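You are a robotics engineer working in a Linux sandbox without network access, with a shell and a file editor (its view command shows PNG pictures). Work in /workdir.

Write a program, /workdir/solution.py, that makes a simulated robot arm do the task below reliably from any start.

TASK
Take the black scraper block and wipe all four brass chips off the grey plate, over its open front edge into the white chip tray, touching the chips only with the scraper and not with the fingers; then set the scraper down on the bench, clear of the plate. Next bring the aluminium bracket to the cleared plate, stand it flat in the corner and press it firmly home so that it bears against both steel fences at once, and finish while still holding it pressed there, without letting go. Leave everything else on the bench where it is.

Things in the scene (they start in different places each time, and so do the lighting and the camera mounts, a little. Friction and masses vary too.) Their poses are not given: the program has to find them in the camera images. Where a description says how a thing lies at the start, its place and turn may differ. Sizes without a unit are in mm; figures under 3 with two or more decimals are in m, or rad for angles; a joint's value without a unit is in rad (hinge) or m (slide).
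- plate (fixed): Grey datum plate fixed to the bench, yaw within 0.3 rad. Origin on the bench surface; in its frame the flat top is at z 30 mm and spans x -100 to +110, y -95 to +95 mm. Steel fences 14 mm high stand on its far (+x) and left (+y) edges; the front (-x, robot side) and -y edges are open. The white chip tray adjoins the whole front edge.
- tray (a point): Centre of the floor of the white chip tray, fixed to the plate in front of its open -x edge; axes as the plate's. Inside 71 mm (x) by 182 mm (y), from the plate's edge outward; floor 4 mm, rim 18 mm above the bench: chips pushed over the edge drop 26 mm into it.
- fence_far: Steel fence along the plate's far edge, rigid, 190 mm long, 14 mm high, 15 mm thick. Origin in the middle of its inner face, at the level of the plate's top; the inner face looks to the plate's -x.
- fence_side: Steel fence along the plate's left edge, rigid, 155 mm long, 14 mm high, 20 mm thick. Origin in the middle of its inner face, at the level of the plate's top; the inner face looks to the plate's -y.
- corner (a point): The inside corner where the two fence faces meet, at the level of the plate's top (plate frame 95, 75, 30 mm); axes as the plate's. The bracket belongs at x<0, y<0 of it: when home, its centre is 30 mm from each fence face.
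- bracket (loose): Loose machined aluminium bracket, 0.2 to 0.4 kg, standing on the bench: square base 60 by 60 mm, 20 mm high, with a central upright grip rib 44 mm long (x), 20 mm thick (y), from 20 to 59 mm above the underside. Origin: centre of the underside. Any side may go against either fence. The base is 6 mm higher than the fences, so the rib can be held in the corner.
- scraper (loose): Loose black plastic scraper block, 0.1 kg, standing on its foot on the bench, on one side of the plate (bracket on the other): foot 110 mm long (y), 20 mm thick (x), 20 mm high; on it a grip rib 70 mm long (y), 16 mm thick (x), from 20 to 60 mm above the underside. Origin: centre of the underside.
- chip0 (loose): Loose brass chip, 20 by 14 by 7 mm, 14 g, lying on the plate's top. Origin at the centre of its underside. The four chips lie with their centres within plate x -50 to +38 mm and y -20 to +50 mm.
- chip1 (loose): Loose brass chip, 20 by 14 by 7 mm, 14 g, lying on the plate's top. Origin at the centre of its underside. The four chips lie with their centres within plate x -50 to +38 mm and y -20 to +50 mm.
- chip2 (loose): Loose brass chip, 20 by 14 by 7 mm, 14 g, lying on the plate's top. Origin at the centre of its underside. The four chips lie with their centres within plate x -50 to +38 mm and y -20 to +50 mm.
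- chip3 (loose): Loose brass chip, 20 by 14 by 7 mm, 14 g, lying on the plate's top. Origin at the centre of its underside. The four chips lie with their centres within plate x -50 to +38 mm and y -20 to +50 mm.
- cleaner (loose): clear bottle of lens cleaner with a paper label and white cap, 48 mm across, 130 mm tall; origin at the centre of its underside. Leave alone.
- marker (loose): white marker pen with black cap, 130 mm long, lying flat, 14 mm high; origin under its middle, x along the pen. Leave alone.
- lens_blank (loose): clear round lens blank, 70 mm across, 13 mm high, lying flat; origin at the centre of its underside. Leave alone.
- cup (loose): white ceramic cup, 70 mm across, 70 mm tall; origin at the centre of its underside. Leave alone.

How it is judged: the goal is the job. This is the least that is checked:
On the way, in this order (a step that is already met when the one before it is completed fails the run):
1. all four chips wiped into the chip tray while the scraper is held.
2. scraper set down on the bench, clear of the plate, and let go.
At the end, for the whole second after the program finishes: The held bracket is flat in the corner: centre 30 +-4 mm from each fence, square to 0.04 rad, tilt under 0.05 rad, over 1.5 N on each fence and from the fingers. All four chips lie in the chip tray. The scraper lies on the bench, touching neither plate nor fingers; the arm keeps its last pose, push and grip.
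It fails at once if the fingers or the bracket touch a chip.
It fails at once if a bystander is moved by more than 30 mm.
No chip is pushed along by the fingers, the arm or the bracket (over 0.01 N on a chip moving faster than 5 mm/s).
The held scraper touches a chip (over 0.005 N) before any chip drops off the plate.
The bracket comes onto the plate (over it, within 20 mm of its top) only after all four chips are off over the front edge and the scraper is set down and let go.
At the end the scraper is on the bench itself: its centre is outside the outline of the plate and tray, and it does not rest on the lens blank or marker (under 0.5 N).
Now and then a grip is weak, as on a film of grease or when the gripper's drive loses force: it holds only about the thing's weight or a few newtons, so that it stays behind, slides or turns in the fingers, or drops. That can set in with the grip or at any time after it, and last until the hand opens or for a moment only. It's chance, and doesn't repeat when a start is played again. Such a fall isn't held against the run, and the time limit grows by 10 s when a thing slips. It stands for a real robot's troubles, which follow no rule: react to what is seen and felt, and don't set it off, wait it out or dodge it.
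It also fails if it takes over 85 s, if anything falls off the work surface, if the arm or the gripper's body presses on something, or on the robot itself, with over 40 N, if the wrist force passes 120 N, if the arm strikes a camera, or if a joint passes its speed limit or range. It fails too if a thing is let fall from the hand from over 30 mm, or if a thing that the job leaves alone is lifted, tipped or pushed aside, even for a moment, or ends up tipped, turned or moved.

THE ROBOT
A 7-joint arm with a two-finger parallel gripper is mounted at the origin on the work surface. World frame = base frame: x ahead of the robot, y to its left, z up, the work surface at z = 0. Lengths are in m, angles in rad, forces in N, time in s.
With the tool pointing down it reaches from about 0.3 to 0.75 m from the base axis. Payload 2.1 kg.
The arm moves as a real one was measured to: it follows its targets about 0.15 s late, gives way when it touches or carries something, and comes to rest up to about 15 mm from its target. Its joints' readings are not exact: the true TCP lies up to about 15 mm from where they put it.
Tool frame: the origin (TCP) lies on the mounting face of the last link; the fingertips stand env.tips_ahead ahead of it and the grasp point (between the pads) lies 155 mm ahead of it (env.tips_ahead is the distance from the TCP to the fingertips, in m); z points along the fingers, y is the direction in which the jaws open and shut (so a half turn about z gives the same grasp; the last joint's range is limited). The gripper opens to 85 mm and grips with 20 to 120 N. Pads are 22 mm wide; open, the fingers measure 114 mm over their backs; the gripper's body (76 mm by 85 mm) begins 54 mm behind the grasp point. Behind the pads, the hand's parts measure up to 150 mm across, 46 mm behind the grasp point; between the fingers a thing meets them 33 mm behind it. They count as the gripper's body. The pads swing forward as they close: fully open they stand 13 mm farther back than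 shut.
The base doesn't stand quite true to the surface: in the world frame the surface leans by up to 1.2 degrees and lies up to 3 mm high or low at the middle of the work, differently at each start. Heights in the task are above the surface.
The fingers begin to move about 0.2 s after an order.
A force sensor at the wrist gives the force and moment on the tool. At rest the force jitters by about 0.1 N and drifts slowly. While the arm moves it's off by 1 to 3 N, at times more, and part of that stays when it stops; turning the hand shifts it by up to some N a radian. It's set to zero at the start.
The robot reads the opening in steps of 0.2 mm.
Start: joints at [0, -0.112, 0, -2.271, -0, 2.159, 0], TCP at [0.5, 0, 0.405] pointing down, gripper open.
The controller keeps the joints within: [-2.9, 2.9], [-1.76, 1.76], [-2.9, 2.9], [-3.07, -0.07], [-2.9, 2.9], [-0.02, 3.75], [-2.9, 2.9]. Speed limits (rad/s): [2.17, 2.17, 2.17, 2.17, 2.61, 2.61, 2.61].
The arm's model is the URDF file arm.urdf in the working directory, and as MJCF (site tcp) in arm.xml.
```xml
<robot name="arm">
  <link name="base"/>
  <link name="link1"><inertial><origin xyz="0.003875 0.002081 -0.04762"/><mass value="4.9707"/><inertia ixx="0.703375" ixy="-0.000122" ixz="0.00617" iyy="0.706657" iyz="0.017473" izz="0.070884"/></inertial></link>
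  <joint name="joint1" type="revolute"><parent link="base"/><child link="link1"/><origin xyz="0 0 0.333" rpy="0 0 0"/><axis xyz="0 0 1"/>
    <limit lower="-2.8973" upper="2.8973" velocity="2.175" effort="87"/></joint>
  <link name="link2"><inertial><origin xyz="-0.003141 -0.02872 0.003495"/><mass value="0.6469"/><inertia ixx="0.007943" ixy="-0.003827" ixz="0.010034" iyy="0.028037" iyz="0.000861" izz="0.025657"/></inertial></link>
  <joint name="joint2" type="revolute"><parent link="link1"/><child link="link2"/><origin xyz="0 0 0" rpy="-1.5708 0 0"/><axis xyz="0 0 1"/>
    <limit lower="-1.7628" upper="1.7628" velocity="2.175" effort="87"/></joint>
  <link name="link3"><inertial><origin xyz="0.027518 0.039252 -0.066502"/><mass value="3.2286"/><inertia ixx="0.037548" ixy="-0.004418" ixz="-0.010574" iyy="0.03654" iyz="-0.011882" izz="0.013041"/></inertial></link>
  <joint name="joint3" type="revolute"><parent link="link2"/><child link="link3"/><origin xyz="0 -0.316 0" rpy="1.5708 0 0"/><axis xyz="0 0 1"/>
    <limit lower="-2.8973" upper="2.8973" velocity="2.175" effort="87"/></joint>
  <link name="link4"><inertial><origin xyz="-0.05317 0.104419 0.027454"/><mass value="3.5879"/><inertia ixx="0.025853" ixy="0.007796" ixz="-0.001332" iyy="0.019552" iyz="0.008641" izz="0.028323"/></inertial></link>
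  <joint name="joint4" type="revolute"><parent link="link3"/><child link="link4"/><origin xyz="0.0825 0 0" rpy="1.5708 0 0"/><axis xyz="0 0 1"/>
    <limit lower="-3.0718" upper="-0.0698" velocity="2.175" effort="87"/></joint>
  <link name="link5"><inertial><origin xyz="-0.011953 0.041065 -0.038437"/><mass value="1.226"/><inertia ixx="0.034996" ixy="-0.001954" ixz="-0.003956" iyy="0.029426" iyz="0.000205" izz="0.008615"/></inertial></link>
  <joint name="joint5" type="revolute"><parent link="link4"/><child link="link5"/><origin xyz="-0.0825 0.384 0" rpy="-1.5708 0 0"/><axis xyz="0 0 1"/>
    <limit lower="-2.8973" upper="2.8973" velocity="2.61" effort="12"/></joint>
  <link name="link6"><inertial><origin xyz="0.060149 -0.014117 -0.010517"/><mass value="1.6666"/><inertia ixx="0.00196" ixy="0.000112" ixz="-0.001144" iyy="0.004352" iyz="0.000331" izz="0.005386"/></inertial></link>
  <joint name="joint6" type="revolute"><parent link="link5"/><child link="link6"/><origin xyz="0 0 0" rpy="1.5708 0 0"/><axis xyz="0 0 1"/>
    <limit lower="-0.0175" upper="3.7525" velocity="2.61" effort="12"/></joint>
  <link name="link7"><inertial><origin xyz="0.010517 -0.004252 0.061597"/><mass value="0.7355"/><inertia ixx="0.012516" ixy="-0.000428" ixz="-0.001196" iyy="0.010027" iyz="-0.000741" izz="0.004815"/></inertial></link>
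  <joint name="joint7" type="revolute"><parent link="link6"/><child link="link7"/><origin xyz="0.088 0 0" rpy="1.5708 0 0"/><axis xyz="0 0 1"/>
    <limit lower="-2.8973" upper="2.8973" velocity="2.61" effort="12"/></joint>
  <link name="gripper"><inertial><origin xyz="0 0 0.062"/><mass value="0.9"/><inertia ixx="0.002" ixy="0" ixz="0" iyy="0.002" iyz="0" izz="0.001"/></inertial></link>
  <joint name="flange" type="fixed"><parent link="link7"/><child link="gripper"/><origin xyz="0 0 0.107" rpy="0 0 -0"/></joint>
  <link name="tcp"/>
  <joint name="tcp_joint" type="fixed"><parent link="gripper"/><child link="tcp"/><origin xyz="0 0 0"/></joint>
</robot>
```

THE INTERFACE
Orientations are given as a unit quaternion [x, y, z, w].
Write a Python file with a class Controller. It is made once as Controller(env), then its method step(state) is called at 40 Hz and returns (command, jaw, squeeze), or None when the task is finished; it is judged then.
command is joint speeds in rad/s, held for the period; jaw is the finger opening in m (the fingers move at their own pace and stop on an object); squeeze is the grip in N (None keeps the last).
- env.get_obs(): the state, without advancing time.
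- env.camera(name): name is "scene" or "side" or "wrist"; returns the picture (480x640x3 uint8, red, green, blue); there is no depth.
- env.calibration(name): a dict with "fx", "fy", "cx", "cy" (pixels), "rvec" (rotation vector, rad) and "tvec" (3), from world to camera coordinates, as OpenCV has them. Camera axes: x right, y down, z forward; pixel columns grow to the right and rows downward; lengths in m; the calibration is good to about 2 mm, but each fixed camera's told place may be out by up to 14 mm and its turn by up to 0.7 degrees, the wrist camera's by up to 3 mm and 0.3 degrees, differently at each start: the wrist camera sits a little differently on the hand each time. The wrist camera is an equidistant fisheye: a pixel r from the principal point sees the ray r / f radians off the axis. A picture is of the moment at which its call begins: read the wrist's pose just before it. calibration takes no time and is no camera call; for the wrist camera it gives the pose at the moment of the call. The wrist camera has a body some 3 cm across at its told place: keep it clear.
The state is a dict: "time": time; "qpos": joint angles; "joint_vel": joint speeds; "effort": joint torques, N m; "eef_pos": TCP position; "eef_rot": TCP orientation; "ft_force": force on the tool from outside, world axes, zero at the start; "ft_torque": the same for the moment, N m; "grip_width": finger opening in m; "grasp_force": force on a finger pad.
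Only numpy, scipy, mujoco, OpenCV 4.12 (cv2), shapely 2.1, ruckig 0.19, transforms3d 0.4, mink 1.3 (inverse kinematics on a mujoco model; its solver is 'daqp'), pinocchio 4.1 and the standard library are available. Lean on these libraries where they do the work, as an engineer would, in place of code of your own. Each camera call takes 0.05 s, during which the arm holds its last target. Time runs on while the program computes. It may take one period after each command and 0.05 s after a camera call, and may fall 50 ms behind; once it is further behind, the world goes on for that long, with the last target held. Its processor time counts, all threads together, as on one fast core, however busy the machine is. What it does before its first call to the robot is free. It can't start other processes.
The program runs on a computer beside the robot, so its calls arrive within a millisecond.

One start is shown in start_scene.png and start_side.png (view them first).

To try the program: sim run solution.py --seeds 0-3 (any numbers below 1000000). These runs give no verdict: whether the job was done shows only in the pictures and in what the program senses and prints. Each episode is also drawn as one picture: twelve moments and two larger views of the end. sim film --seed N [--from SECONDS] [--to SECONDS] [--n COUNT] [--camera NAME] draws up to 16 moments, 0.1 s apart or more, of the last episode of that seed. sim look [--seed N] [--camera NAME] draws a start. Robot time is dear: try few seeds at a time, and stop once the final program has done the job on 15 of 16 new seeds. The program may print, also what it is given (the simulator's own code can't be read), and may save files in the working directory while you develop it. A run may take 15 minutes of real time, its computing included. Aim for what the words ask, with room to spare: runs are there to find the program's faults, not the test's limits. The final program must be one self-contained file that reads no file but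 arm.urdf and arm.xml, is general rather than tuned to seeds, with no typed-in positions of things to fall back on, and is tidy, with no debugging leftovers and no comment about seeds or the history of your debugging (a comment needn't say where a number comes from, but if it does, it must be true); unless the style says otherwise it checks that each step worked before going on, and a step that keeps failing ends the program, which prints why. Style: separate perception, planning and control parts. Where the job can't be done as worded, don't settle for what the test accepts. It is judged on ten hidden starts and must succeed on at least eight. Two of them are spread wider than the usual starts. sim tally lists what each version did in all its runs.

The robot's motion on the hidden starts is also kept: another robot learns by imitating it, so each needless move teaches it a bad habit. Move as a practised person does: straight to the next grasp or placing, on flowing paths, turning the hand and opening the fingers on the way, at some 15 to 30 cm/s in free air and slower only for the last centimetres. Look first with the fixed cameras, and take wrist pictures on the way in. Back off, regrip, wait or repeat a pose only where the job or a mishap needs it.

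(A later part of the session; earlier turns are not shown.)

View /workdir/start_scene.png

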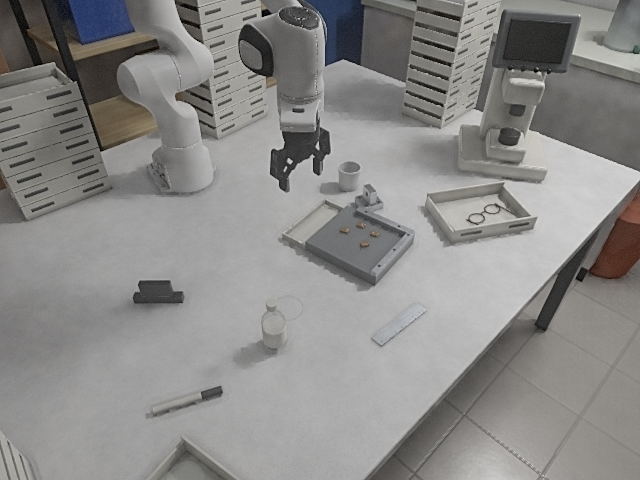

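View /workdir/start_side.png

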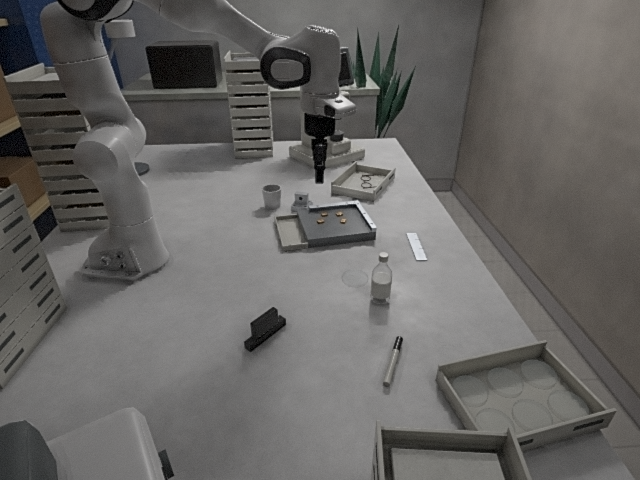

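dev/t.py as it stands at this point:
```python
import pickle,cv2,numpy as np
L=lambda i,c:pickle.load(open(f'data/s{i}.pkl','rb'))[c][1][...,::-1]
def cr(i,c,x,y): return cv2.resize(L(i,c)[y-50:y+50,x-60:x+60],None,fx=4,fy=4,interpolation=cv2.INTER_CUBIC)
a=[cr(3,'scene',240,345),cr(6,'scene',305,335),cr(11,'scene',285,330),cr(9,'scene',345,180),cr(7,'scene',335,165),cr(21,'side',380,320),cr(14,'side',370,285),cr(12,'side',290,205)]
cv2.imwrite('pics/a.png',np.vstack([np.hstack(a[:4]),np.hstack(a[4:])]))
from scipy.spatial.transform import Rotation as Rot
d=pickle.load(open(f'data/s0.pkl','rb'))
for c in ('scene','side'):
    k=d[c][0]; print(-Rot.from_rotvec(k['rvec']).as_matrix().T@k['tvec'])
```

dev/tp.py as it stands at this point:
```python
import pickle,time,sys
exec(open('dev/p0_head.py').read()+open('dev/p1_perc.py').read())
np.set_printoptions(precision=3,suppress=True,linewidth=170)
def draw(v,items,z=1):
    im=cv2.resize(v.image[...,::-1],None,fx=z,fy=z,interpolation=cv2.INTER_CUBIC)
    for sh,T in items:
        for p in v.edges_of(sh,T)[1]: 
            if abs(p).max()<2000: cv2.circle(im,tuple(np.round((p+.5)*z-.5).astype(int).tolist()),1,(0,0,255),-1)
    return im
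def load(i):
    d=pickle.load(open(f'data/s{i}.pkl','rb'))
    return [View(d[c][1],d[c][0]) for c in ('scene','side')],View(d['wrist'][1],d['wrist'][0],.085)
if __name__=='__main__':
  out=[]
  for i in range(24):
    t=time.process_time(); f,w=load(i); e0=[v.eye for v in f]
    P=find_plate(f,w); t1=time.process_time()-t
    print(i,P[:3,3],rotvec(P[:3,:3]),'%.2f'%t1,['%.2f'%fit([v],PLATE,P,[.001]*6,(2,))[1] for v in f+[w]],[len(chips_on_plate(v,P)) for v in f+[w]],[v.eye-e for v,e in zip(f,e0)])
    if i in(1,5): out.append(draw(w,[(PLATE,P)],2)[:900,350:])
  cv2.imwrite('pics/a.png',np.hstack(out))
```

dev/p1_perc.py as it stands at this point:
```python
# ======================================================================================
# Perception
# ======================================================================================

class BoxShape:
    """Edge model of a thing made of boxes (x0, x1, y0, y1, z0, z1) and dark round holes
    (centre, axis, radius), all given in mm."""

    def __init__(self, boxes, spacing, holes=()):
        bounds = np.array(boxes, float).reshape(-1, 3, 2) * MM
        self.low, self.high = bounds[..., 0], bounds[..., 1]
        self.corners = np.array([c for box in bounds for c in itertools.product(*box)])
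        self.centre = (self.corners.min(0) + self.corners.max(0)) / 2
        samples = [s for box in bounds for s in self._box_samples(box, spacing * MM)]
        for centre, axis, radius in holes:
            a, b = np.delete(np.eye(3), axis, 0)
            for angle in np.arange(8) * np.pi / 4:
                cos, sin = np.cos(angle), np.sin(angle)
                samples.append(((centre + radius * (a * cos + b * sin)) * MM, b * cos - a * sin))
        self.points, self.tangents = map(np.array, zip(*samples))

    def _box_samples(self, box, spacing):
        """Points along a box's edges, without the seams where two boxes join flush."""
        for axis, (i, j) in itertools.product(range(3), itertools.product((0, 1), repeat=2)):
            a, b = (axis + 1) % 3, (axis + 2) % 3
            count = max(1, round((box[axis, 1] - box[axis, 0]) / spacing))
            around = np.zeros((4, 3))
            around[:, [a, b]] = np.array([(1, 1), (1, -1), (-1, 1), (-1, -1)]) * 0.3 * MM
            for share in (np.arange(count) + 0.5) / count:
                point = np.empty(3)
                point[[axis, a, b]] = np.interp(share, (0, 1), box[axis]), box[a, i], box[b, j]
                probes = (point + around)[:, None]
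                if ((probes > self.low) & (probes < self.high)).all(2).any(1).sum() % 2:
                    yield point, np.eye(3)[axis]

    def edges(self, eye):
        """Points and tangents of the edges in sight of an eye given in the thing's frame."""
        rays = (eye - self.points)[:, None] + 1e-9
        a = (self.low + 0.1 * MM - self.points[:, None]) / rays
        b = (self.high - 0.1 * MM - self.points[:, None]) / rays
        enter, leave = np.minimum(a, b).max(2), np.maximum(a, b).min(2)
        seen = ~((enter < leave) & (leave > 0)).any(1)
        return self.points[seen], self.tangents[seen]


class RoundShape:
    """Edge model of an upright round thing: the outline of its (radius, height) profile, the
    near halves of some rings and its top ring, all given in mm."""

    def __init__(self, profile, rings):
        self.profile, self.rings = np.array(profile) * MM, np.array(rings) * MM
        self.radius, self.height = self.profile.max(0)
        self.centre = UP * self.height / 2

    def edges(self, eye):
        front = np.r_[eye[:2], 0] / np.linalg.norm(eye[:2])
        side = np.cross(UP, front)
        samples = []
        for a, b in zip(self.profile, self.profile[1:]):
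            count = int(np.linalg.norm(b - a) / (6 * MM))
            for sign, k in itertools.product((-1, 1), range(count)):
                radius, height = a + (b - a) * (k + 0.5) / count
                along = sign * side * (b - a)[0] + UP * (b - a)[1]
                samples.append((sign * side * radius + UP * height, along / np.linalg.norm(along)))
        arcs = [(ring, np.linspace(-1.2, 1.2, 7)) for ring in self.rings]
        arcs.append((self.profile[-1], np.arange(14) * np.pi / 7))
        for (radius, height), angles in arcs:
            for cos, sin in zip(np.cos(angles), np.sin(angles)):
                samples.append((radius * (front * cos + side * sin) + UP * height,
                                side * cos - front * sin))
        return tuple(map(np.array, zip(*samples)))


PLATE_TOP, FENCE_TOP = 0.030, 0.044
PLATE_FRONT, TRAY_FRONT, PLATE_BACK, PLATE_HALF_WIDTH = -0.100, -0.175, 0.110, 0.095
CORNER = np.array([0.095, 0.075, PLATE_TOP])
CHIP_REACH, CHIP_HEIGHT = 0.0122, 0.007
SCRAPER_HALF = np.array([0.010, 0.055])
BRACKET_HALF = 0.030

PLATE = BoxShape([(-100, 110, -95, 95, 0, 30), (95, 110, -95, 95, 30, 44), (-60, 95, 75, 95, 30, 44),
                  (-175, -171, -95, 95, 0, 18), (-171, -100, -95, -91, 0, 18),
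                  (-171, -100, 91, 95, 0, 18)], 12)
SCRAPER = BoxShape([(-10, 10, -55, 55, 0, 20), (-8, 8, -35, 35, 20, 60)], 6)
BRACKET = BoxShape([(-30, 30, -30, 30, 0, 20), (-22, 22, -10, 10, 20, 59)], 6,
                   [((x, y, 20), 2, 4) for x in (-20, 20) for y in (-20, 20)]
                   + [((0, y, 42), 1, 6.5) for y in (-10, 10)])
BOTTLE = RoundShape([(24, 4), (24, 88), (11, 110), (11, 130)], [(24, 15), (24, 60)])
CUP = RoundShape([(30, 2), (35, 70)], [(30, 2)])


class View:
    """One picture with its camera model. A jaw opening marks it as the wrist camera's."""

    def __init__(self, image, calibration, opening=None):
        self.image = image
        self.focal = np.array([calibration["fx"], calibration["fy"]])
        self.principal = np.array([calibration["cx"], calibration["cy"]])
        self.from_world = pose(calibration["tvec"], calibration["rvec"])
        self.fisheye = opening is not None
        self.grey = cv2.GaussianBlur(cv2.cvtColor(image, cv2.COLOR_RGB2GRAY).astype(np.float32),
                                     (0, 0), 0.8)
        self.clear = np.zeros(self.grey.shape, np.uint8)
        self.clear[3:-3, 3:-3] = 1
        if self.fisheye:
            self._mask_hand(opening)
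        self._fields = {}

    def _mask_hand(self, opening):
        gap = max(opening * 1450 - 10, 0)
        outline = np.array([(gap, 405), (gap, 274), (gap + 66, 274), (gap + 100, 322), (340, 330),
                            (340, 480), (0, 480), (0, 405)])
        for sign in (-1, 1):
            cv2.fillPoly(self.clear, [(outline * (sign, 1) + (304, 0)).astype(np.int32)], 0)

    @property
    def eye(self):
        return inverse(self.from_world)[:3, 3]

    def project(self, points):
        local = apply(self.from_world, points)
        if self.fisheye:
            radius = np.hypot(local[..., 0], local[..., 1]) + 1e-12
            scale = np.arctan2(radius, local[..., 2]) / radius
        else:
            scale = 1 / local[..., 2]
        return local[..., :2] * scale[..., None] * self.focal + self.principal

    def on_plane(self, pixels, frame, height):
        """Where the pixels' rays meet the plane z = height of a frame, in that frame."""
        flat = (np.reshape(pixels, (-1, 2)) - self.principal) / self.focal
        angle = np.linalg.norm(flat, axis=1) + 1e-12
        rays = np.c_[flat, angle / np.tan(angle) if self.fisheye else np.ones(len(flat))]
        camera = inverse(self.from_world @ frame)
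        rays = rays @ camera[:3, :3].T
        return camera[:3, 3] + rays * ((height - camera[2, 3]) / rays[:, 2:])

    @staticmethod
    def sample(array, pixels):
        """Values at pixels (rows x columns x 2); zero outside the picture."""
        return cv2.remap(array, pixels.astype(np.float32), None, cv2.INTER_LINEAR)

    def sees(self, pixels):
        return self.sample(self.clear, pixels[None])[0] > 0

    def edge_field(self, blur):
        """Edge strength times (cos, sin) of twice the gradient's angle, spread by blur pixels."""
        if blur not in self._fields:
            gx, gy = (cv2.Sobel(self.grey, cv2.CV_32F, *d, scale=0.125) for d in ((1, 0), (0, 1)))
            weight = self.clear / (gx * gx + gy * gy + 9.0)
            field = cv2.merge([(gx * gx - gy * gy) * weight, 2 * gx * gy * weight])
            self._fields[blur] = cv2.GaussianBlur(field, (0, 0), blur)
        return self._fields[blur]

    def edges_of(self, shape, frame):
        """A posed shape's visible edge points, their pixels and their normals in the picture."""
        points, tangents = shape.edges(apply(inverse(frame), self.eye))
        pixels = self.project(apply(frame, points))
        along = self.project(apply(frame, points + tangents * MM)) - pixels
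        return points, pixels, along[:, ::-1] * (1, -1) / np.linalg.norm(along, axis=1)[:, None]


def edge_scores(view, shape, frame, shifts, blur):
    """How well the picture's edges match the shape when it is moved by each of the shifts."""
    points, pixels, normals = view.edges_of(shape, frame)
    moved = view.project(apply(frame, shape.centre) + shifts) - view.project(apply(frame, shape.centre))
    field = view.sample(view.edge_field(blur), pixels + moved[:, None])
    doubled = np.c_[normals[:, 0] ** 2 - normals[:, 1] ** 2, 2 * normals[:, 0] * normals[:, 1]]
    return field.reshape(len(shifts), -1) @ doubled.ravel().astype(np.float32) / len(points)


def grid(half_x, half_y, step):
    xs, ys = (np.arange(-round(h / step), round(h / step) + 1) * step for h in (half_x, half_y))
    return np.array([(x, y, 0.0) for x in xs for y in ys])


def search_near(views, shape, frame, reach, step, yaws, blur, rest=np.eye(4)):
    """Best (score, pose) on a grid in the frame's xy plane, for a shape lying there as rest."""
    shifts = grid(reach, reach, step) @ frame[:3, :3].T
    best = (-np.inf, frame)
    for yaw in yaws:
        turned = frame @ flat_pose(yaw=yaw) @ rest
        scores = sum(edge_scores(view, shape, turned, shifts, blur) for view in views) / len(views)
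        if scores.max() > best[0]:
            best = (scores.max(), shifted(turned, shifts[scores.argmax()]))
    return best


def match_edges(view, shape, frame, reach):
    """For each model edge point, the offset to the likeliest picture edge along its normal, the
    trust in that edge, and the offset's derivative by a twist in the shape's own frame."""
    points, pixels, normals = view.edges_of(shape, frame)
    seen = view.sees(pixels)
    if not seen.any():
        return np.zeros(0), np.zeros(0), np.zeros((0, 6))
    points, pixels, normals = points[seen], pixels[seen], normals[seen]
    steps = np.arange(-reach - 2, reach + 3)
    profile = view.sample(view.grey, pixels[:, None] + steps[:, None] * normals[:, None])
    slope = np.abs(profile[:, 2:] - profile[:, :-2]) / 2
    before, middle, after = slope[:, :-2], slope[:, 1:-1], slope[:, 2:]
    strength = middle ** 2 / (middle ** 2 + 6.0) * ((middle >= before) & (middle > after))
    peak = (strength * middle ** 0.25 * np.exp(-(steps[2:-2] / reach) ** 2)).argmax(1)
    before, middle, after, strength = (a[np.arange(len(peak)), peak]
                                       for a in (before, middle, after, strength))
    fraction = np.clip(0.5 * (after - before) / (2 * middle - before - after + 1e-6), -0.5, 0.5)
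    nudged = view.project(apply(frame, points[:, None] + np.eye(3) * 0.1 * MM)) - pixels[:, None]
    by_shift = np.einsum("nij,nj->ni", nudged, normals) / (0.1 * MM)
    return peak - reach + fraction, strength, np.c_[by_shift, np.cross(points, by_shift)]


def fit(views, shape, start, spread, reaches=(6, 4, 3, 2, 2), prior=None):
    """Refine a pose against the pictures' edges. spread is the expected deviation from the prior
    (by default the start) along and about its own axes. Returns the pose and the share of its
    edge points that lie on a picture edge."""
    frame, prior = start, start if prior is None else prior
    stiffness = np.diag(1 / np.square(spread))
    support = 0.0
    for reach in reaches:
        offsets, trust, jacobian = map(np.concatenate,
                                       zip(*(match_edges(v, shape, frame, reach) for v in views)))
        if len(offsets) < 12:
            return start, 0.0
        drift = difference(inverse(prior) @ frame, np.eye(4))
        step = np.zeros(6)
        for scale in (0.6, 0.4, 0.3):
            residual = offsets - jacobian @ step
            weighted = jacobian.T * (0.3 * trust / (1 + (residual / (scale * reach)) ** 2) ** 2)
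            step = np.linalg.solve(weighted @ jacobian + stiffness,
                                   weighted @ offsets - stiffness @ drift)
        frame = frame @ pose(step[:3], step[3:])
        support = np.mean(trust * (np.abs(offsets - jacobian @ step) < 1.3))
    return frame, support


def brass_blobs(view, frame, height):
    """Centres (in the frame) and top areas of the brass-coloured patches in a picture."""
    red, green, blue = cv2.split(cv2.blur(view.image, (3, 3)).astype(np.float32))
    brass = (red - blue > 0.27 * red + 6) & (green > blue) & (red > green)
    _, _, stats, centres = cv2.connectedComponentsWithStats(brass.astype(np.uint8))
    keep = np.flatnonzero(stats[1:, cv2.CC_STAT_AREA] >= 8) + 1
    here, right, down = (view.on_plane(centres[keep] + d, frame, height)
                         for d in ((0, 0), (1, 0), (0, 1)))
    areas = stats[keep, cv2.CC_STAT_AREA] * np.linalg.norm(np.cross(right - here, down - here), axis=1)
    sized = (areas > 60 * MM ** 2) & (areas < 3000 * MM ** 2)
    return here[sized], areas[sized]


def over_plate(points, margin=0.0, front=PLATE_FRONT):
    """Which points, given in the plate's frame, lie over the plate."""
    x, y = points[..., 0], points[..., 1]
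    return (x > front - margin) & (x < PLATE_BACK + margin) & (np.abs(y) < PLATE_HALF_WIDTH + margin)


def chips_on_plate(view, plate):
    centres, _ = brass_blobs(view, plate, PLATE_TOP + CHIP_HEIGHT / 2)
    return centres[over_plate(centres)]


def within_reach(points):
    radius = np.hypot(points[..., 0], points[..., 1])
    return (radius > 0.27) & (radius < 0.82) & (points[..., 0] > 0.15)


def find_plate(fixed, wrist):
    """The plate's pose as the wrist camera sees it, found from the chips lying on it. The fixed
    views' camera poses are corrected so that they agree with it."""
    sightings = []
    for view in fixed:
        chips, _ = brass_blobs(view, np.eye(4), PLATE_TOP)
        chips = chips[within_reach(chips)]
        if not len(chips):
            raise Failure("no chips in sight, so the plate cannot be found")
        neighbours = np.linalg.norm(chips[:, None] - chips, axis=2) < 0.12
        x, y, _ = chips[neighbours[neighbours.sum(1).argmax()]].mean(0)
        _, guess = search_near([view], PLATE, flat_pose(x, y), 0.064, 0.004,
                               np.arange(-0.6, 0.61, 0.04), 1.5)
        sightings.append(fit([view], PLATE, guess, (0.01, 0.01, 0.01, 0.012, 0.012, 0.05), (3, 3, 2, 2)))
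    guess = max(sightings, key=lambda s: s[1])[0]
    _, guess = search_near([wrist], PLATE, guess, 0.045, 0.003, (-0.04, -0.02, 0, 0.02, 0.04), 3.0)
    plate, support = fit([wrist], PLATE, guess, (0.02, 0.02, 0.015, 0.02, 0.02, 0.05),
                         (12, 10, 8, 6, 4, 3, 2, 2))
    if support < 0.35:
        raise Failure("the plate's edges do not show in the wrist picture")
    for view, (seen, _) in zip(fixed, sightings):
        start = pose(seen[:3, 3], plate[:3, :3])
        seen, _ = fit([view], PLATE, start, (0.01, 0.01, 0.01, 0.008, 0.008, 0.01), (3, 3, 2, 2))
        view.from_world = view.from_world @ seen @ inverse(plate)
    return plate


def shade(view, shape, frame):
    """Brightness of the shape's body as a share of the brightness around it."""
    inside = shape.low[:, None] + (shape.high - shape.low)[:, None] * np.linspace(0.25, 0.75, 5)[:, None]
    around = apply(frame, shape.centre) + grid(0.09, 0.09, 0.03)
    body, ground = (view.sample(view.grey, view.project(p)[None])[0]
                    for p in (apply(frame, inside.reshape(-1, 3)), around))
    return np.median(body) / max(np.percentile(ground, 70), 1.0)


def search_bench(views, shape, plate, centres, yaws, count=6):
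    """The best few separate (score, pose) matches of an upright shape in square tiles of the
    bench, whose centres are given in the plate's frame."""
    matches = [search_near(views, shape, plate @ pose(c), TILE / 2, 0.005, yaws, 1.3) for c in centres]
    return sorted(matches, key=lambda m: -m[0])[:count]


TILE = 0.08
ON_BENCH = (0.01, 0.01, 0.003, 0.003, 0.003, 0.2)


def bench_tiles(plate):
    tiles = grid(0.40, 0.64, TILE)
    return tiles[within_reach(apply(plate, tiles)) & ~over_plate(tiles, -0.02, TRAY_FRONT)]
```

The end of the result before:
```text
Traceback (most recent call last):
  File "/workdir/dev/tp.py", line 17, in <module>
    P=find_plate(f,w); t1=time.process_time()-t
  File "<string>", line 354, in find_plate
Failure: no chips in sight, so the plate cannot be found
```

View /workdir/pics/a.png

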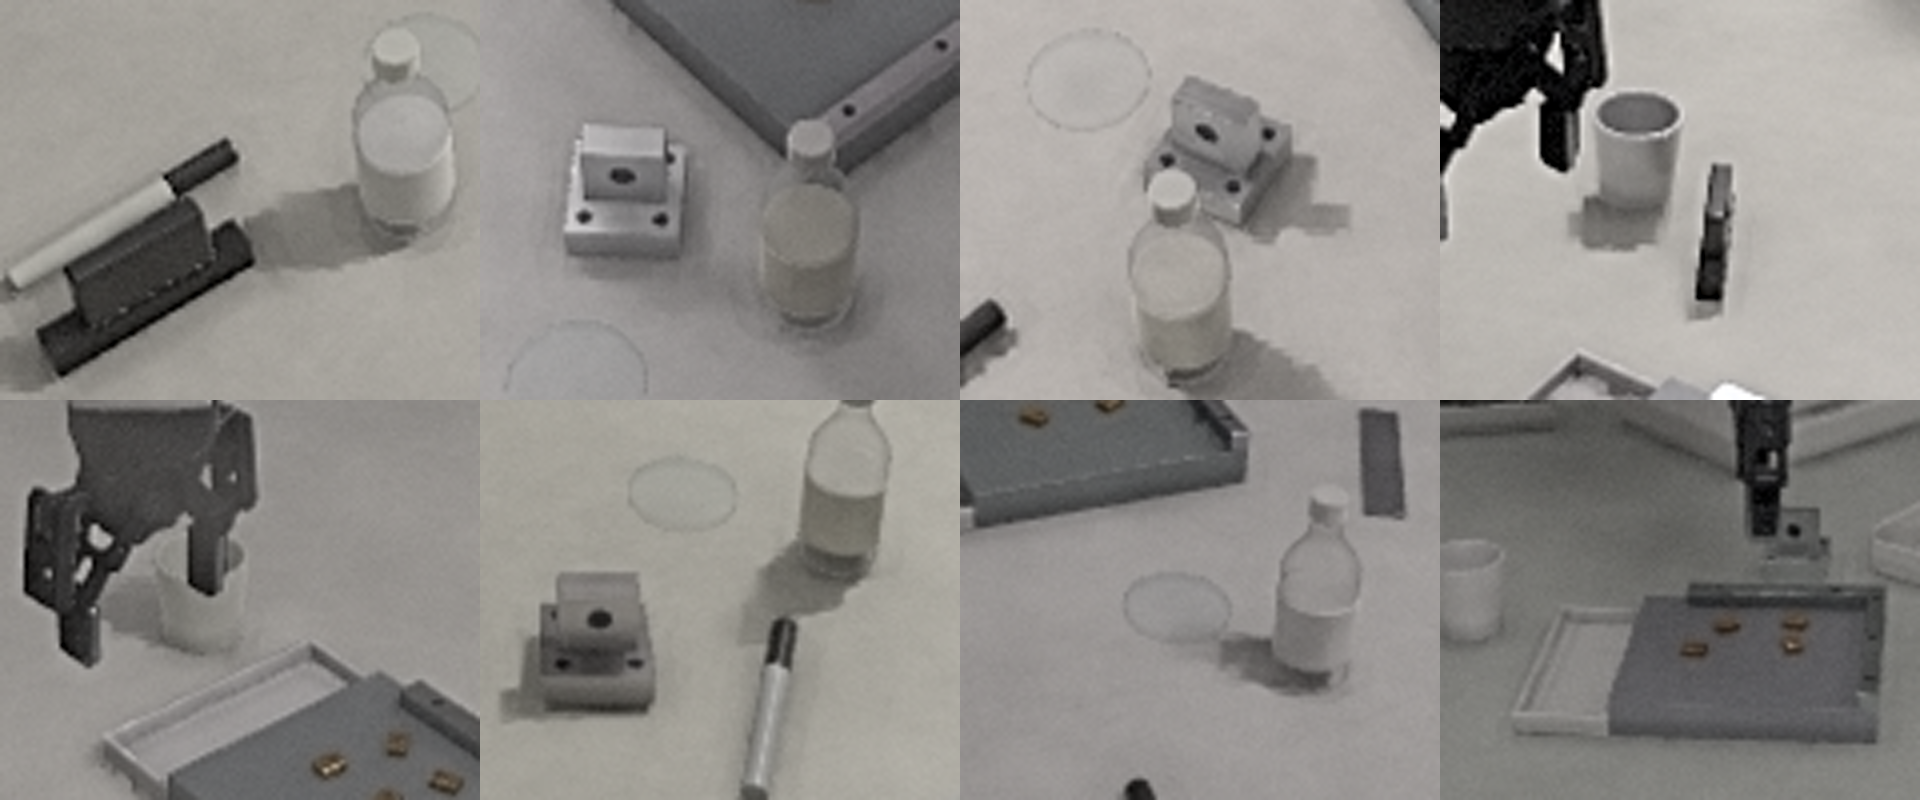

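```bash
cd /workdir; cat > dev/t.py <<'E'
exec(open('dev/tp.py').read().split("if __name__")[0])
for i in range(24):
    f,w=load(i); s=''
    for v in f+[w]:
        r,g,b=cv2.split(cv2.blur(v.image,(3,3)).astype(np.float32))
        c=(r-b)/(r+20)
        m=np.zeros(c.shape,np.uint8)
        if v.fisheye: m[:]=1
        else: cv2.fillPoly(m,[v.project(np.array([[.35,-.15,.03],[.7,-.15,.03],[.7,.3,.03],[.35,.3,.03]])).astype(np.int32)],1)
        x=np.sort(c[m>0]); s+=' | med %.2f p97 %.2f top100 %.2f top30 %.2f'%(np.median(x),np.percentile(x,97),x[-100],x[-30])
        s+=' %d'%len(brass_blobs(v,np.eye(4),.03)[0])
    print(i,s)
E
python dev/t.py
```

```text
0  | med 0.02 p97 0.03 top100 0.17 top30 0.21 1 | med 0.05 p97 0.07 top100 0.15 top30 0.21 1 | med 0.03 p97 0.04 top100 0.41 top30 0.43 4
1  | med 0.01 p97 0.03 top100 0.21 top30 0.26 5 | med 0.01 p97 0.03 top100 0.09 top30 0.17 1 | med 0.00 p97 0.02 top100 0.35 top30 0.36 4
2  | med 0.02 p97 0.03 top100 0.21 top30 0.26 3 | med 0.04 p97 0.06 top100 0.19 top30 0.23 0 | med 0.01 p97 0.01 top100 0.43 top30 0.45 4
3  | med 0.05 p97 0.08 top100 0.22 top30 0.28 9 | med 0.03 p97 0.07 top100 0.14 top30 0.19 0 | med 0.03 p97 0.04 top100 0.41 top30 0.43 3
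4  | med 0.04 p97 0.04 top100 0.16 top30 0.21 0 | med 0.04 p97 0.05 top100 0.08 top30 0.14 3 | med 0.02 p97 0.03 top100 0.37 top30 0.37 4
5  | med 0.03 p97 0.04 top100 0.22 top30 0.27 6 | med 0.02 p97 0.06 top100 0.16 top30 0.23 0 | med 0.03 p97 0.04 top100 0.43 top30 0.44 4
6  | med 0.02 p97 0.04 top100 0.19 top30 0.23 3 | med 0.02 p97 0.05 top100 0.13 top30 0.21 0 | med 0.02 p97 0.03 top100 0.39 top30 0.40 4
7  | med 0.04 p97 0.05 top100 0.15 top30 0.20 1 | med 0.02 p97 0.03 top100 0.06 top30 0.11 0 | med 0.01 p97 0.02 top100 0.39 top30 0.41 4
8  | med 0.04 p97 0.05 top100 0.17 top30 0.22 0 | med 0.06 p97 0.07 top100 0.12 top30 0.18 0 | med 0.03 p97 0.04 top100 0.40 top30 0.41 4
9  | med 0.04 p97 0.05 top100 0.16 top30 0.19 2 | med 0.05 p97 0.07 top100 0.11 top30 0.17 0 | med 0.05 p97 0.06 top100 0.35 top30 0.36 3
10  | med 0.02 p97 0.04 top100 0.19 top30 0.21 1 | med 0.04 p97 0.05 top100 0.11 top30 0.16 1 | med 0.05 p97 0.06 top100 0.43 top30 0.44 4
11  | med 0.04 p97 0.05 top100 0.20 top30 0.27 2 | med 0.04 p97 0.05 top100 0.09 top30 0.15 0 | med 0.02 p97 0.03 top100 0.39 top30 0.40 3
12  | med 0.02 p97 0.03 top100 0.15 top30 0.21 2 | med 0.03 p97 0.03 top100 0.11 top30 0.19 1 | med 0.00 p97 0.01 top100 0.41 top30 0.43 4
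13  | med 0.00 p97 0.01 top100 0.19 top30 0.23 2 | med 0.02 p97 0.03 top100 0.13 top30 0.20 0 | med 0.01 p97 0.02 top100 0.40 top30 0.42 3
14  | med 0.02 p97 0.03 top100 0.15 top30 0.20 2 | med 0.03 p97 0.05 top100 0.14 top30 0.22 0 | med 0.01 p97 0.02 top100 0.38 top30 0.39 4
15  | med 0.01 p97 0.03 top100 0.19 top30 0.26 10 | med 0.02 p97 0.05 top100 0.13 top30 0.22 1 | med 0.00 p97 0.01 top100 0.39 top30 0.40 4
16  | med 0.03 p97 0.05 top100 0.21 top30 0.26 4 | med 0.04 p97 0.06 top100 0.13 top30 0.20 0 | med 0.01 p97 0.01 top100 0.34 top30 0.36 3
17  | med 0.01 p97 0.05 top100 0.22 top30 0.25 4 | med 0.01 p97 0.04 top100 0.13 top30 0.21 0 | med -0.01 p97 0.02 top100 0.40 top30 0.42 4
18  | med 0.07 p97 0.08 top100 0.20 top30 0.25 3 | med 0.08 p97 0.10 top100 0.15 top30 0.22 0 | med 0.06 p97 0.07 top100 0.42 top30 0.43 4
19  | med 0.03 p97 0.05 top100 0.22 top30 0.28 5 | med 0.06 p97 0.08 top100 0.17 top30 0.24 1 | med 0.02 p97 0.03 top100 0.42 top30 0.43 4
20  | med 0.05 p97 0.06 top100 0.19 top30 0.26 3 | med 0.05 p97 0.07 top100 0.11 top30 0.19 2 | med 0.04 p97 0.05 top100 0.39 top30 0.40 4
21  | med 0.05 p97 0.06 top100 0.17 top30 0.25 3 | med 0.06 p97 0.07 top100 0.11 top30 0.18 0 | med 0.05 p97 0.06 top100 0.42 top30 0.45 4
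22  | med 0.04 p97 0.04 top100 0.15 top30 0.20 4 | med 0.05 p97 0.06 top100 0.09 top30 0.15 1 | med 0.02 p97 0.03 top100 0.40 top30 0.42 3
23  | med 0.05 p97 0.05 top100 0.14 top30 0.20 0 | med 0.05 p97 0.06 top100 0.09 top30 0.16 4 | med 0.04 p97 0.05 top100 0.41 top30 0.42 4
```

```bash
cd /workdir; cat > dev/ed.py <<'E'
import re
s=open('dev/p1_perc.py').read()
a=s.index('def edge_scores'); b=s.index('def match_edges')
s=s[:a]+'''def grid(half_x, half_y, step):
    xs, ys = (np.arange(-round(h / step), round(h / step) + 1) * step for h in (half_x, half_y))
    return np.stack(np.meshgrid(xs, ys, [0.0]), -1).reshape(-1, 3)


def edge_scores(view, shape, frame, places, blur):
    """How well the picture's edges match the shape, turned as frame, at each of the places."""
    typical = pose(places.mean(0), frame[:3, :3])
    points, _, normals = view.edges_of(shape, typical)
    some = np.linspace(0, len(points) - 1, min(len(points), 80)).astype(int)
    (nx, ny), offsets = normals[some].T, points[some] @ frame[:3, :3].T
    field = view.sample(view.edge_field(blur), view.project_sums(places, offsets))
    doubled = np.c_[nx * nx - ny * ny, 2 * nx * ny].astype(np.float32)
    return field.reshape(len(places), -1) @ doubled.ravel() / len(some)


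def search(views, shape, bench, places, yaws, blur, rest=np.eye(4), count=1):
    """The best separate (score, pose) matches of a shape that lies as rest on one of the places,
    given in the bench frame, turned by one of the yaws."""
    tiles = np.floor(places[:, :2] / 0.3) @ (1, 100) if len(places) > 1500 else np.zeros(len(places))
    origins = apply(bench, places + rest[:3, 3])
    turns = [bench @ flat_pose(yaw=yaw) @ rest for yaw in yaws]
    scores = np.zeros((len(turns), len(places)))
    for tile in np.unique(tiles):
        part = tiles == tile
        for row, turn in zip(scores, turns):
            row[part] = np.mean([edge_scores(v, shape, turn, origins[part], blur) for v in views], 0)
    matches = []
    while len(matches) < count and len(places) and scores.max() > -1:
        turn, place = np.unravel_index(scores.argmax(), scores.shape)
        matches.append((scores.max(), pose(origins[place], turns[turn][:3, :3])))
        scores[:, np.linalg.norm(places - places[place], axis=1) < 0.03] = -1
    return matches


def search_near(views, shape, frame, reach, step, yaws, blur):
    return search(views, shape, frame, grid(reach, reach, step), yaws, blur)[0][1]


'''+s[b:]
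s=s.replace('''    def project(self, points):
        local = apply(self.from_world, points)
        if self.fisheye:
            radius = np.hypot(local[..., 0], local[..., 1]) + 1e-12
            scale = np.arctan2(radius, local[..., 2]) / radius
        else:
            scale = 1 / local[..., 2]
        return local[..., :2] * scale[..., None] * self.focal + self.principal
''','''    def _pixels(self, x, y, z):
        if self.fisheye:
            radius = np.sqrt(x * x + y * y) + 1e-9
            scale = np.arctan2(radius, z) / radius
        else:
            scale = 1 / z
        (fx, fy), (cx, cy) = self.focal.tolist(), self.principal.tolist()
        return np.stack([x * scale * fx + cx, y * scale * fy + cy], -1)

    def project(self, points):
        return self._pixels(*np.moveaxis(apply(self.from_world, points), -1, 0))

    def project_sums(self, places, offsets):
        """The pixels of every place plus every offset."""
        places = apply(self.from_world, places).T.astype(np.float32)
        offsets = (self.from_world[:3, :3] @ offsets.T).astype(np.float32)
        return self._pixels(*(np.add.outer(p, o) for p, o in zip(places, offsets)))
''')
s=s.replace('''    red, green, blue = cv2.split(cv2.blur(view.image, (3, 3)).astype(np.float32))
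    brass = (red - blue > 0.27 * red + 6) & (green > blue) & (red > green)
''','''    red, _, blue = cv2.split(cv2.blur(view.image, (3, 3)).astype(np.float32))
    warmth = (red - blue) / (red + 20)
    brass = warmth > np.median(warmth[::8, ::8]) + (0.16 if view.fisheye else 0.08)
''')
a=s.index('def find_plate')
s=s[:a]+'''def find_plate(fixed, wrist):
    """The plate's pose as the wrist camera sees it. The fixed views' camera poses are corrected
    so that they agree with it."""
    places = grid(0.8, 0.45, 0.01)
    places = places[within_reach(places, 0.08)]
    guess = search(fixed[:1], PLATE, np.eye(4), places, np.arange(-0.56, 0.57, 0.08), 2.0)[0][1]
    sightings = []
    for view in fixed:
        start = search_near([view], PLATE, guess, 0.048, 0.004, np.arange(-0.06, 0.07, 0.03), 1.3)
        sightings.append(fit([view], PLATE, start, (0.01, 0.01, 0.01, 0.012, 0.012, 0.05), (3, 3, 2, 2))[0])
    start = search_near([wrist], PLATE, sightings[0], 0.045, 0.003, (-0.03, 0, 0.03), 3.0)
    plate, support = fit([wrist], PLATE, start, (0.02, 0.02, 0.015, 0.02, 0.02, 0.05),
                         (12, 10, 8, 6, 4, 3, 2, 2))
    if support < 0.35:
        raise Failure("the plate was not found in the pictures")
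    for view, seen in zip(fixed, sightings):
        start = pose(seen[:3, 3], plate[:3, :3])
        seen, _ = fit([view], PLATE, start, (0.01, 0.01, 0.01, 0.008, 0.008, 0.01), (3, 3, 2, 2))
        view.from_world = view.from_world @ seen @ inverse(plate)
    return plate


def shade(view, shape, frame):
    """Brightness of the shape's body as a share of the brightness around it."""
    inside = shape.low[:, None] + (shape.high - shape.low)[:, None] * np.linspace(0.25, 0.75, 5)[:, None]
    around = apply(frame, shape.centre) + grid(0.09, 0.09, 0.03)
    body, ground = (view.sample(view.grey, view.project(p)[None])[0]
                    for p in (apply(frame, inside.reshape(-1, 3)), around))
    return np.median(body) / max(np.percentile(ground, 70), 1.0)


def busy_places(views, plate, height, step):
    """Places on the bench, in the plate's frame, above which every view shows some edges."""
    places = grid(0.45, 0.7, step)
    places = places[within_reach(apply(plate, places)) & ~over_plate(places, 0.01, TRAY_FRONT)]
    for view in views:
        edges = cv2.blur(cv2.magnitude(*cv2.split(view.edge_field(1.3))), (17, 17))
        pixels = view.project(apply(plate, places + UP * height))
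        places = places[view.sample(edges, pixels[None])[0] > 0.08]
    return places


def find_standing(views, shape, plate, places, yaws):
    """(Score, pose) of the best few matches of a shape standing on the bench."""
    found = []
    for _, guess in search(views, shape, plate, places, yaws, 1.3, count=5):
        frame, _ = fit(views, shape, guess, (0.01, 0.01, 0.004, 0.004, 0.004, 0.15), (3, 2, 2))
        found.append((np.mean([edge_scores(v, shape, frame, frame[None, :3, 3], 0.8) for v in views]), frame))
    return sorted(found, key=lambda f: -f[0])


'''
s=s.replace('''def within_reach(points):''','def within_reach(points, margin=0.0):').replace("(radius > 0.27) & (radius < 0.82) & (points[..., 0] > 0.15)","(radius > 0.27 + margin) & (radius < 0.82 - margin) & (points[..., 0] > 0.15 + 2 * margin)")
open('dev/p1_perc.py','w').write(s)
E
python dev/ed.py; python dev/tp.py
```

View /workdir/pics/a.png

```text
0 [0.57  0.101 0.006] [-0.004 -0.009 -0.258] 0.21 ['0.80', '0.80', '0.72'] [4, 4, 4] [array([ 0.01 , -0.002, -0.007]), array([ 0.016, -0.001,  0.004])]
1 [0.553 0.119 0.001] [-0.016  0.007  0.302] 0.13 ['0.84', '0.71', '0.83'] [4, 4, 4] [array([0.006, 0.001, 0.005]), array([0.01 , 0.006, 0.006])]
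2 [0.561 0.147 0.003] [ 0.003 -0.015 -0.216] 0.14 ['0.74', '0.90', '0.81'] [4, 2, 4] [array([ 0.01 , -0.009,  0.002]), array([ 0.002, -0.016,  0.005])]
3 [0.609 0.097 0.003] [-0.015 -0.013  0.079] 0.13 ['0.68', '0.66', '0.83'] [4, 3, 3] [array([-0.007,  0.004,  0.003]), array([ 0.009,  0.017, -0.001])]
4 [0.545 0.133 0.001] [-0.015 -0.003 -0.219] 0.13 ['0.73', '0.74', '0.75'] [4, 2, 4] [array([ 0.017, -0.004, -0.003]), array([ 0.017, -0.002, -0.001])]
5 [0.578 0.021 0.002] [ 0.001 -0.011 -0.102] 0.13 ['0.87', '0.87', '0.75'] [4, 2, 4] [array([0.004, 0.009, 0.001]), array([ 0.016, -0.004,  0.   ])]
6 [ 0.599 -0.023  0.008] [-0.006 -0.    -0.044] 0.13 ['0.87', '0.81', '0.82'] [4, 4, 4] [array([ 0.009, -0.001,  0.006]), array([ 0.011, -0.014,  0.006])]
7 [0.527 0.183 0.005] [ 0.007 -0.017 -0.129] 0.13 ['0.72', '0.77', '0.80'] [4, 2, 4] [array([ 0.013, -0.016,  0.   ]), array([ 0.027, -0.014,  0.001])]
8 [ 0.563 -0.001  0.003] [-0.009 -0.001  0.2  ] 0.13 ['0.79', '0.77', '0.72'] [4, 4, 4] [array([-0.002,  0.002,  0.014]), array([0.014, 0.006, 0.008])]
9 [0.612 0.076 0.   ] [-0.001 -0.005  0.197] 0.14 ['0.90', '0.82', '0.78'] [3, 3, 3] [array([ 0.015, -0.003, -0.002]), array([ 0.023, -0.009,  0.003])]
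10 [0.558 0.031 0.004] [-0.002  0.016 -0.179] 0.13 ['0.86', '0.82', '0.61'] [4, 3, 4] [array([ 0.011, -0.021,  0.   ]), array([ 0.016, -0.03 ,  0.002])]
11 [ 0.569  0.1   -0.005] [ 0.003 -0.01  -0.249] 0.13 ['0.85', '0.72', '0.56'] [4, 4, 3] [array([0.028, 0.008, 0.001]), array([ 0.014, -0.01 , -0.008])]
12 [ 0.502  0.198 -0.   ] [ 0.001 -0.004 -0.161] 0.13 ['0.64', '0.77', '0.64'] [4, 3, 4] [array([-0.025,  0.015,  0.   ]), array([ 0.021, -0.015, -0.001])]
13 [0.561 0.206 0.001] [ 0.001 -0.008 -0.114] 0.13 ['0.84', '0.81', '0.78'] [3, 2, 3] [array([0.003, 0.003, 0.004]), array([ 0.014, -0.004, -0.005])]
14 [0.581 0.067 0.002] [-0.001  0.009  0.243] 0.14 ['0.75', '0.75', '0.66'] [4, 4, 4] [array([ 0.021, -0.017,  0.002]), array([0.017, 0.014, 0.   ])]
15 [0.561 0.027 0.003] [-0.002 -0.016 -0.245] 0.13 ['0.75', '0.79', '0.70'] [4, 3, 4] [array([ 0.01 , -0.006,  0.008]), array([ 0.016, -0.009,  0.008])]
16 [ 0.576  0.122 -0.003] [ 0.01   0.001 -0.069] 0.14 ['0.73', '0.82', '0.52'] [4, 2, 3] [array([ 0.003, -0.011,  0.002]), array([ 0.008,  0.   , -0.   ])]
17 [0.557 0.064 0.007] [-0.002 -0.017 -0.051] 0.13 ['0.90', '0.85', '0.76'] [3, 2, 4] [array([-0.   , -0.001,  0.006]), array([ 0.021, -0.005,  0.01 ])]
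18 [0.586 0.058 0.001] [ 0.006  0.011 -0.225] 0.14 ['0.67', '0.80', '0.65'] [4, 3, 4] [array([ 0.002, -0.012,  0.006]), array([ 0.014, -0.026, -0.001])]
19 [ 0.58  -0.021  0.004] [ 0.001 -0.017 -0.238] 0.13 ['0.78', '0.88', '0.70'] [4, 4, 4] [array([ 0.022, -0.007,  0.002]), array([ 0.012, -0.008,  0.006])]
20 [0.566 0.098 0.004] [-0.022 -0.027  0.044] 0.14 ['0.82', '0.79', '0.84'] [4, 4, 4] [array([0.003, 0.001, 0.009]), array([0.015, 0.001, 0.011])]
21 [0.54  0.16  0.005] [-0.036  0.012 -0.212] 0.14 ['0.81', '0.74', '0.63'] [4, 4, 4] [array([ 0.005, -0.007, -0.001]), array([0.011, 0.013, 0.01 ])]
22 [ 0.602  0.111 -0.001] [-0.017  0.002  0.125] 0.13 ['0.73', '0.72', '0.83'] [4, 3, 4] [array([ 0.022, -0.005,  0.004]), array([ 0.015, -0.008, -0.002])]
23 [0.51  0.183 0.003] [-0.014 -0.018 -0.199] 0.13 ['0.79', '0.76', '0.84'] [4, 3, 4] [array([ 0.012, -0.007,  0.006]), array([0.027, 0.003, 0.002])]
```

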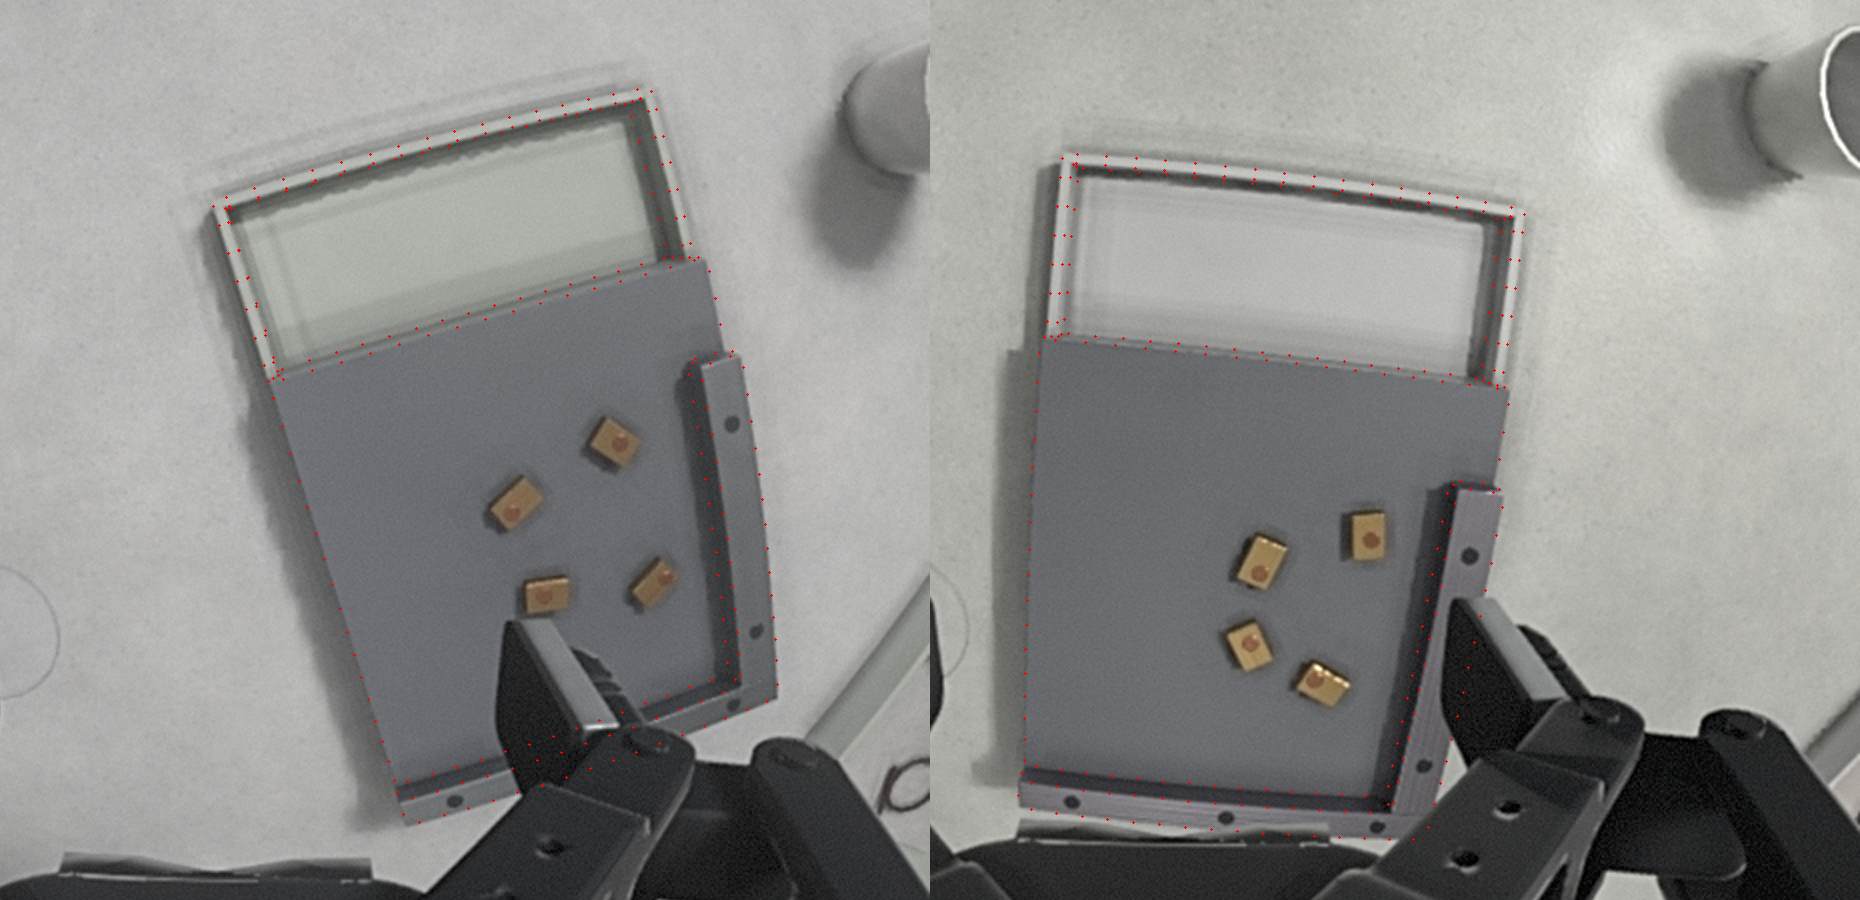

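```bash
cd /workdir; python - <<'E'
s=open('dev/p1_perc.py').read()
s=s.replace("(-171, -100, 91, 95, 0, 18)], 12)","(-171, -100, 91, 95, 0, 18), (-171, -100, -91, 91, 0, 4)], 12)")
open('dev/p1_perc.py','w').write(s)
E
cat > dev/t.py <<'E'
exec(open('dev/tp.py').read().split("if __name__")[0])
out=[]
def rect(v,T,z,x0,x1,y0,y1,r=.00025):
    X,Y=np.meshgrid(np.arange(x0,x1,r),np.arange(y1,y0,-r)); P=np.stack([X,Y,X*0+z],-1)
    return v.sample(v.image[...,::-1].copy(),v.project(apply(T,P)))
acc=[];acc2=[]
for i in range(24):
    f,w=load(i); P=find_plate(f,w); print(i,P[:3,3],rotvec(P[:3,:3]))
    acc.append(rect(w,P,.018,-.19,-.08,-.11,.11)); acc2.append(rect(w,P,.044,-.08,.12,-.11,.11))
a=np.median(acc,0).astype(np.uint8); b=np.median(acc2,0).astype(np.uint8)
for x in (-175,-171,-100): a[::6,(x+190)*4]=(0,0,255)
for y in (-95,-91,91,95): a[(110-y)*4,::6]=(0,0,255)
for x in (-60,95,110): b[::6,(x+80)*4]=(0,0,255)
for y in (-95,75,95): b[(110-y)*4,::6]=(0,0,255)
cv2.imwrite('pics/a.png',np.hstack([a,b]))
E
python dev/t.py
```

View /workdir/pics/a.png

```text
0 [0.57  0.101 0.006] [-0.004 -0.01  -0.259]
1 [0.553 0.119 0.001] [-0.016  0.008  0.303]
2 [0.561 0.147 0.003] [ 0.003 -0.014 -0.216]
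3 [0.609 0.097 0.003] [-0.014 -0.011  0.08 ]
4 [0.545 0.133 0.001] [-0.016 -0.003 -0.218]
5 [0.577 0.021 0.002] [ 0.002 -0.012 -0.103]
6 [ 0.599 -0.022  0.002] [-0.006 -0.003 -0.044]
7 [0.524 0.182 0.008] [-0.01  -0.011 -0.129]
8 [ 0.563 -0.001  0.003] [-0.009 -0.     0.2  ]
9 [ 0.612  0.076 -0.   ] [-0.001 -0.001  0.197]
10 [0.558 0.031 0.002] [-0.009  0.004 -0.176]
11 [ 0.566  0.099 -0.001] [-0.014 -0.021 -0.253]
12 [0.502 0.198 0.   ] [-0.001 -0.007 -0.162]
13 [0.561 0.206 0.001] [ 0.002 -0.01  -0.115]
14 [0.581 0.067 0.005] [0.004 0.007 0.243]
15 [0.561 0.027 0.003] [-0.001 -0.017 -0.244]
16 [0.576 0.118 0.006] [-0.02  -0.014 -0.062]
17 [0.557 0.064 0.007] [-0.001 -0.018 -0.051]
18 [0.586 0.057 0.008] [-0.007 -0.019 -0.223]
19 [ 0.58  -0.021  0.004] [ 0.001 -0.016 -0.238]
20 [0.566 0.098 0.004] [-0.023 -0.024  0.044]
21 [0.544 0.161 0.002] [-0.019  0.006 -0.213]
22 [ 0.602  0.111 -0.002] [-0.014  0.001  0.125]
23 [0.51  0.184 0.003] [-0.013 -0.021 -0.2  ]
```

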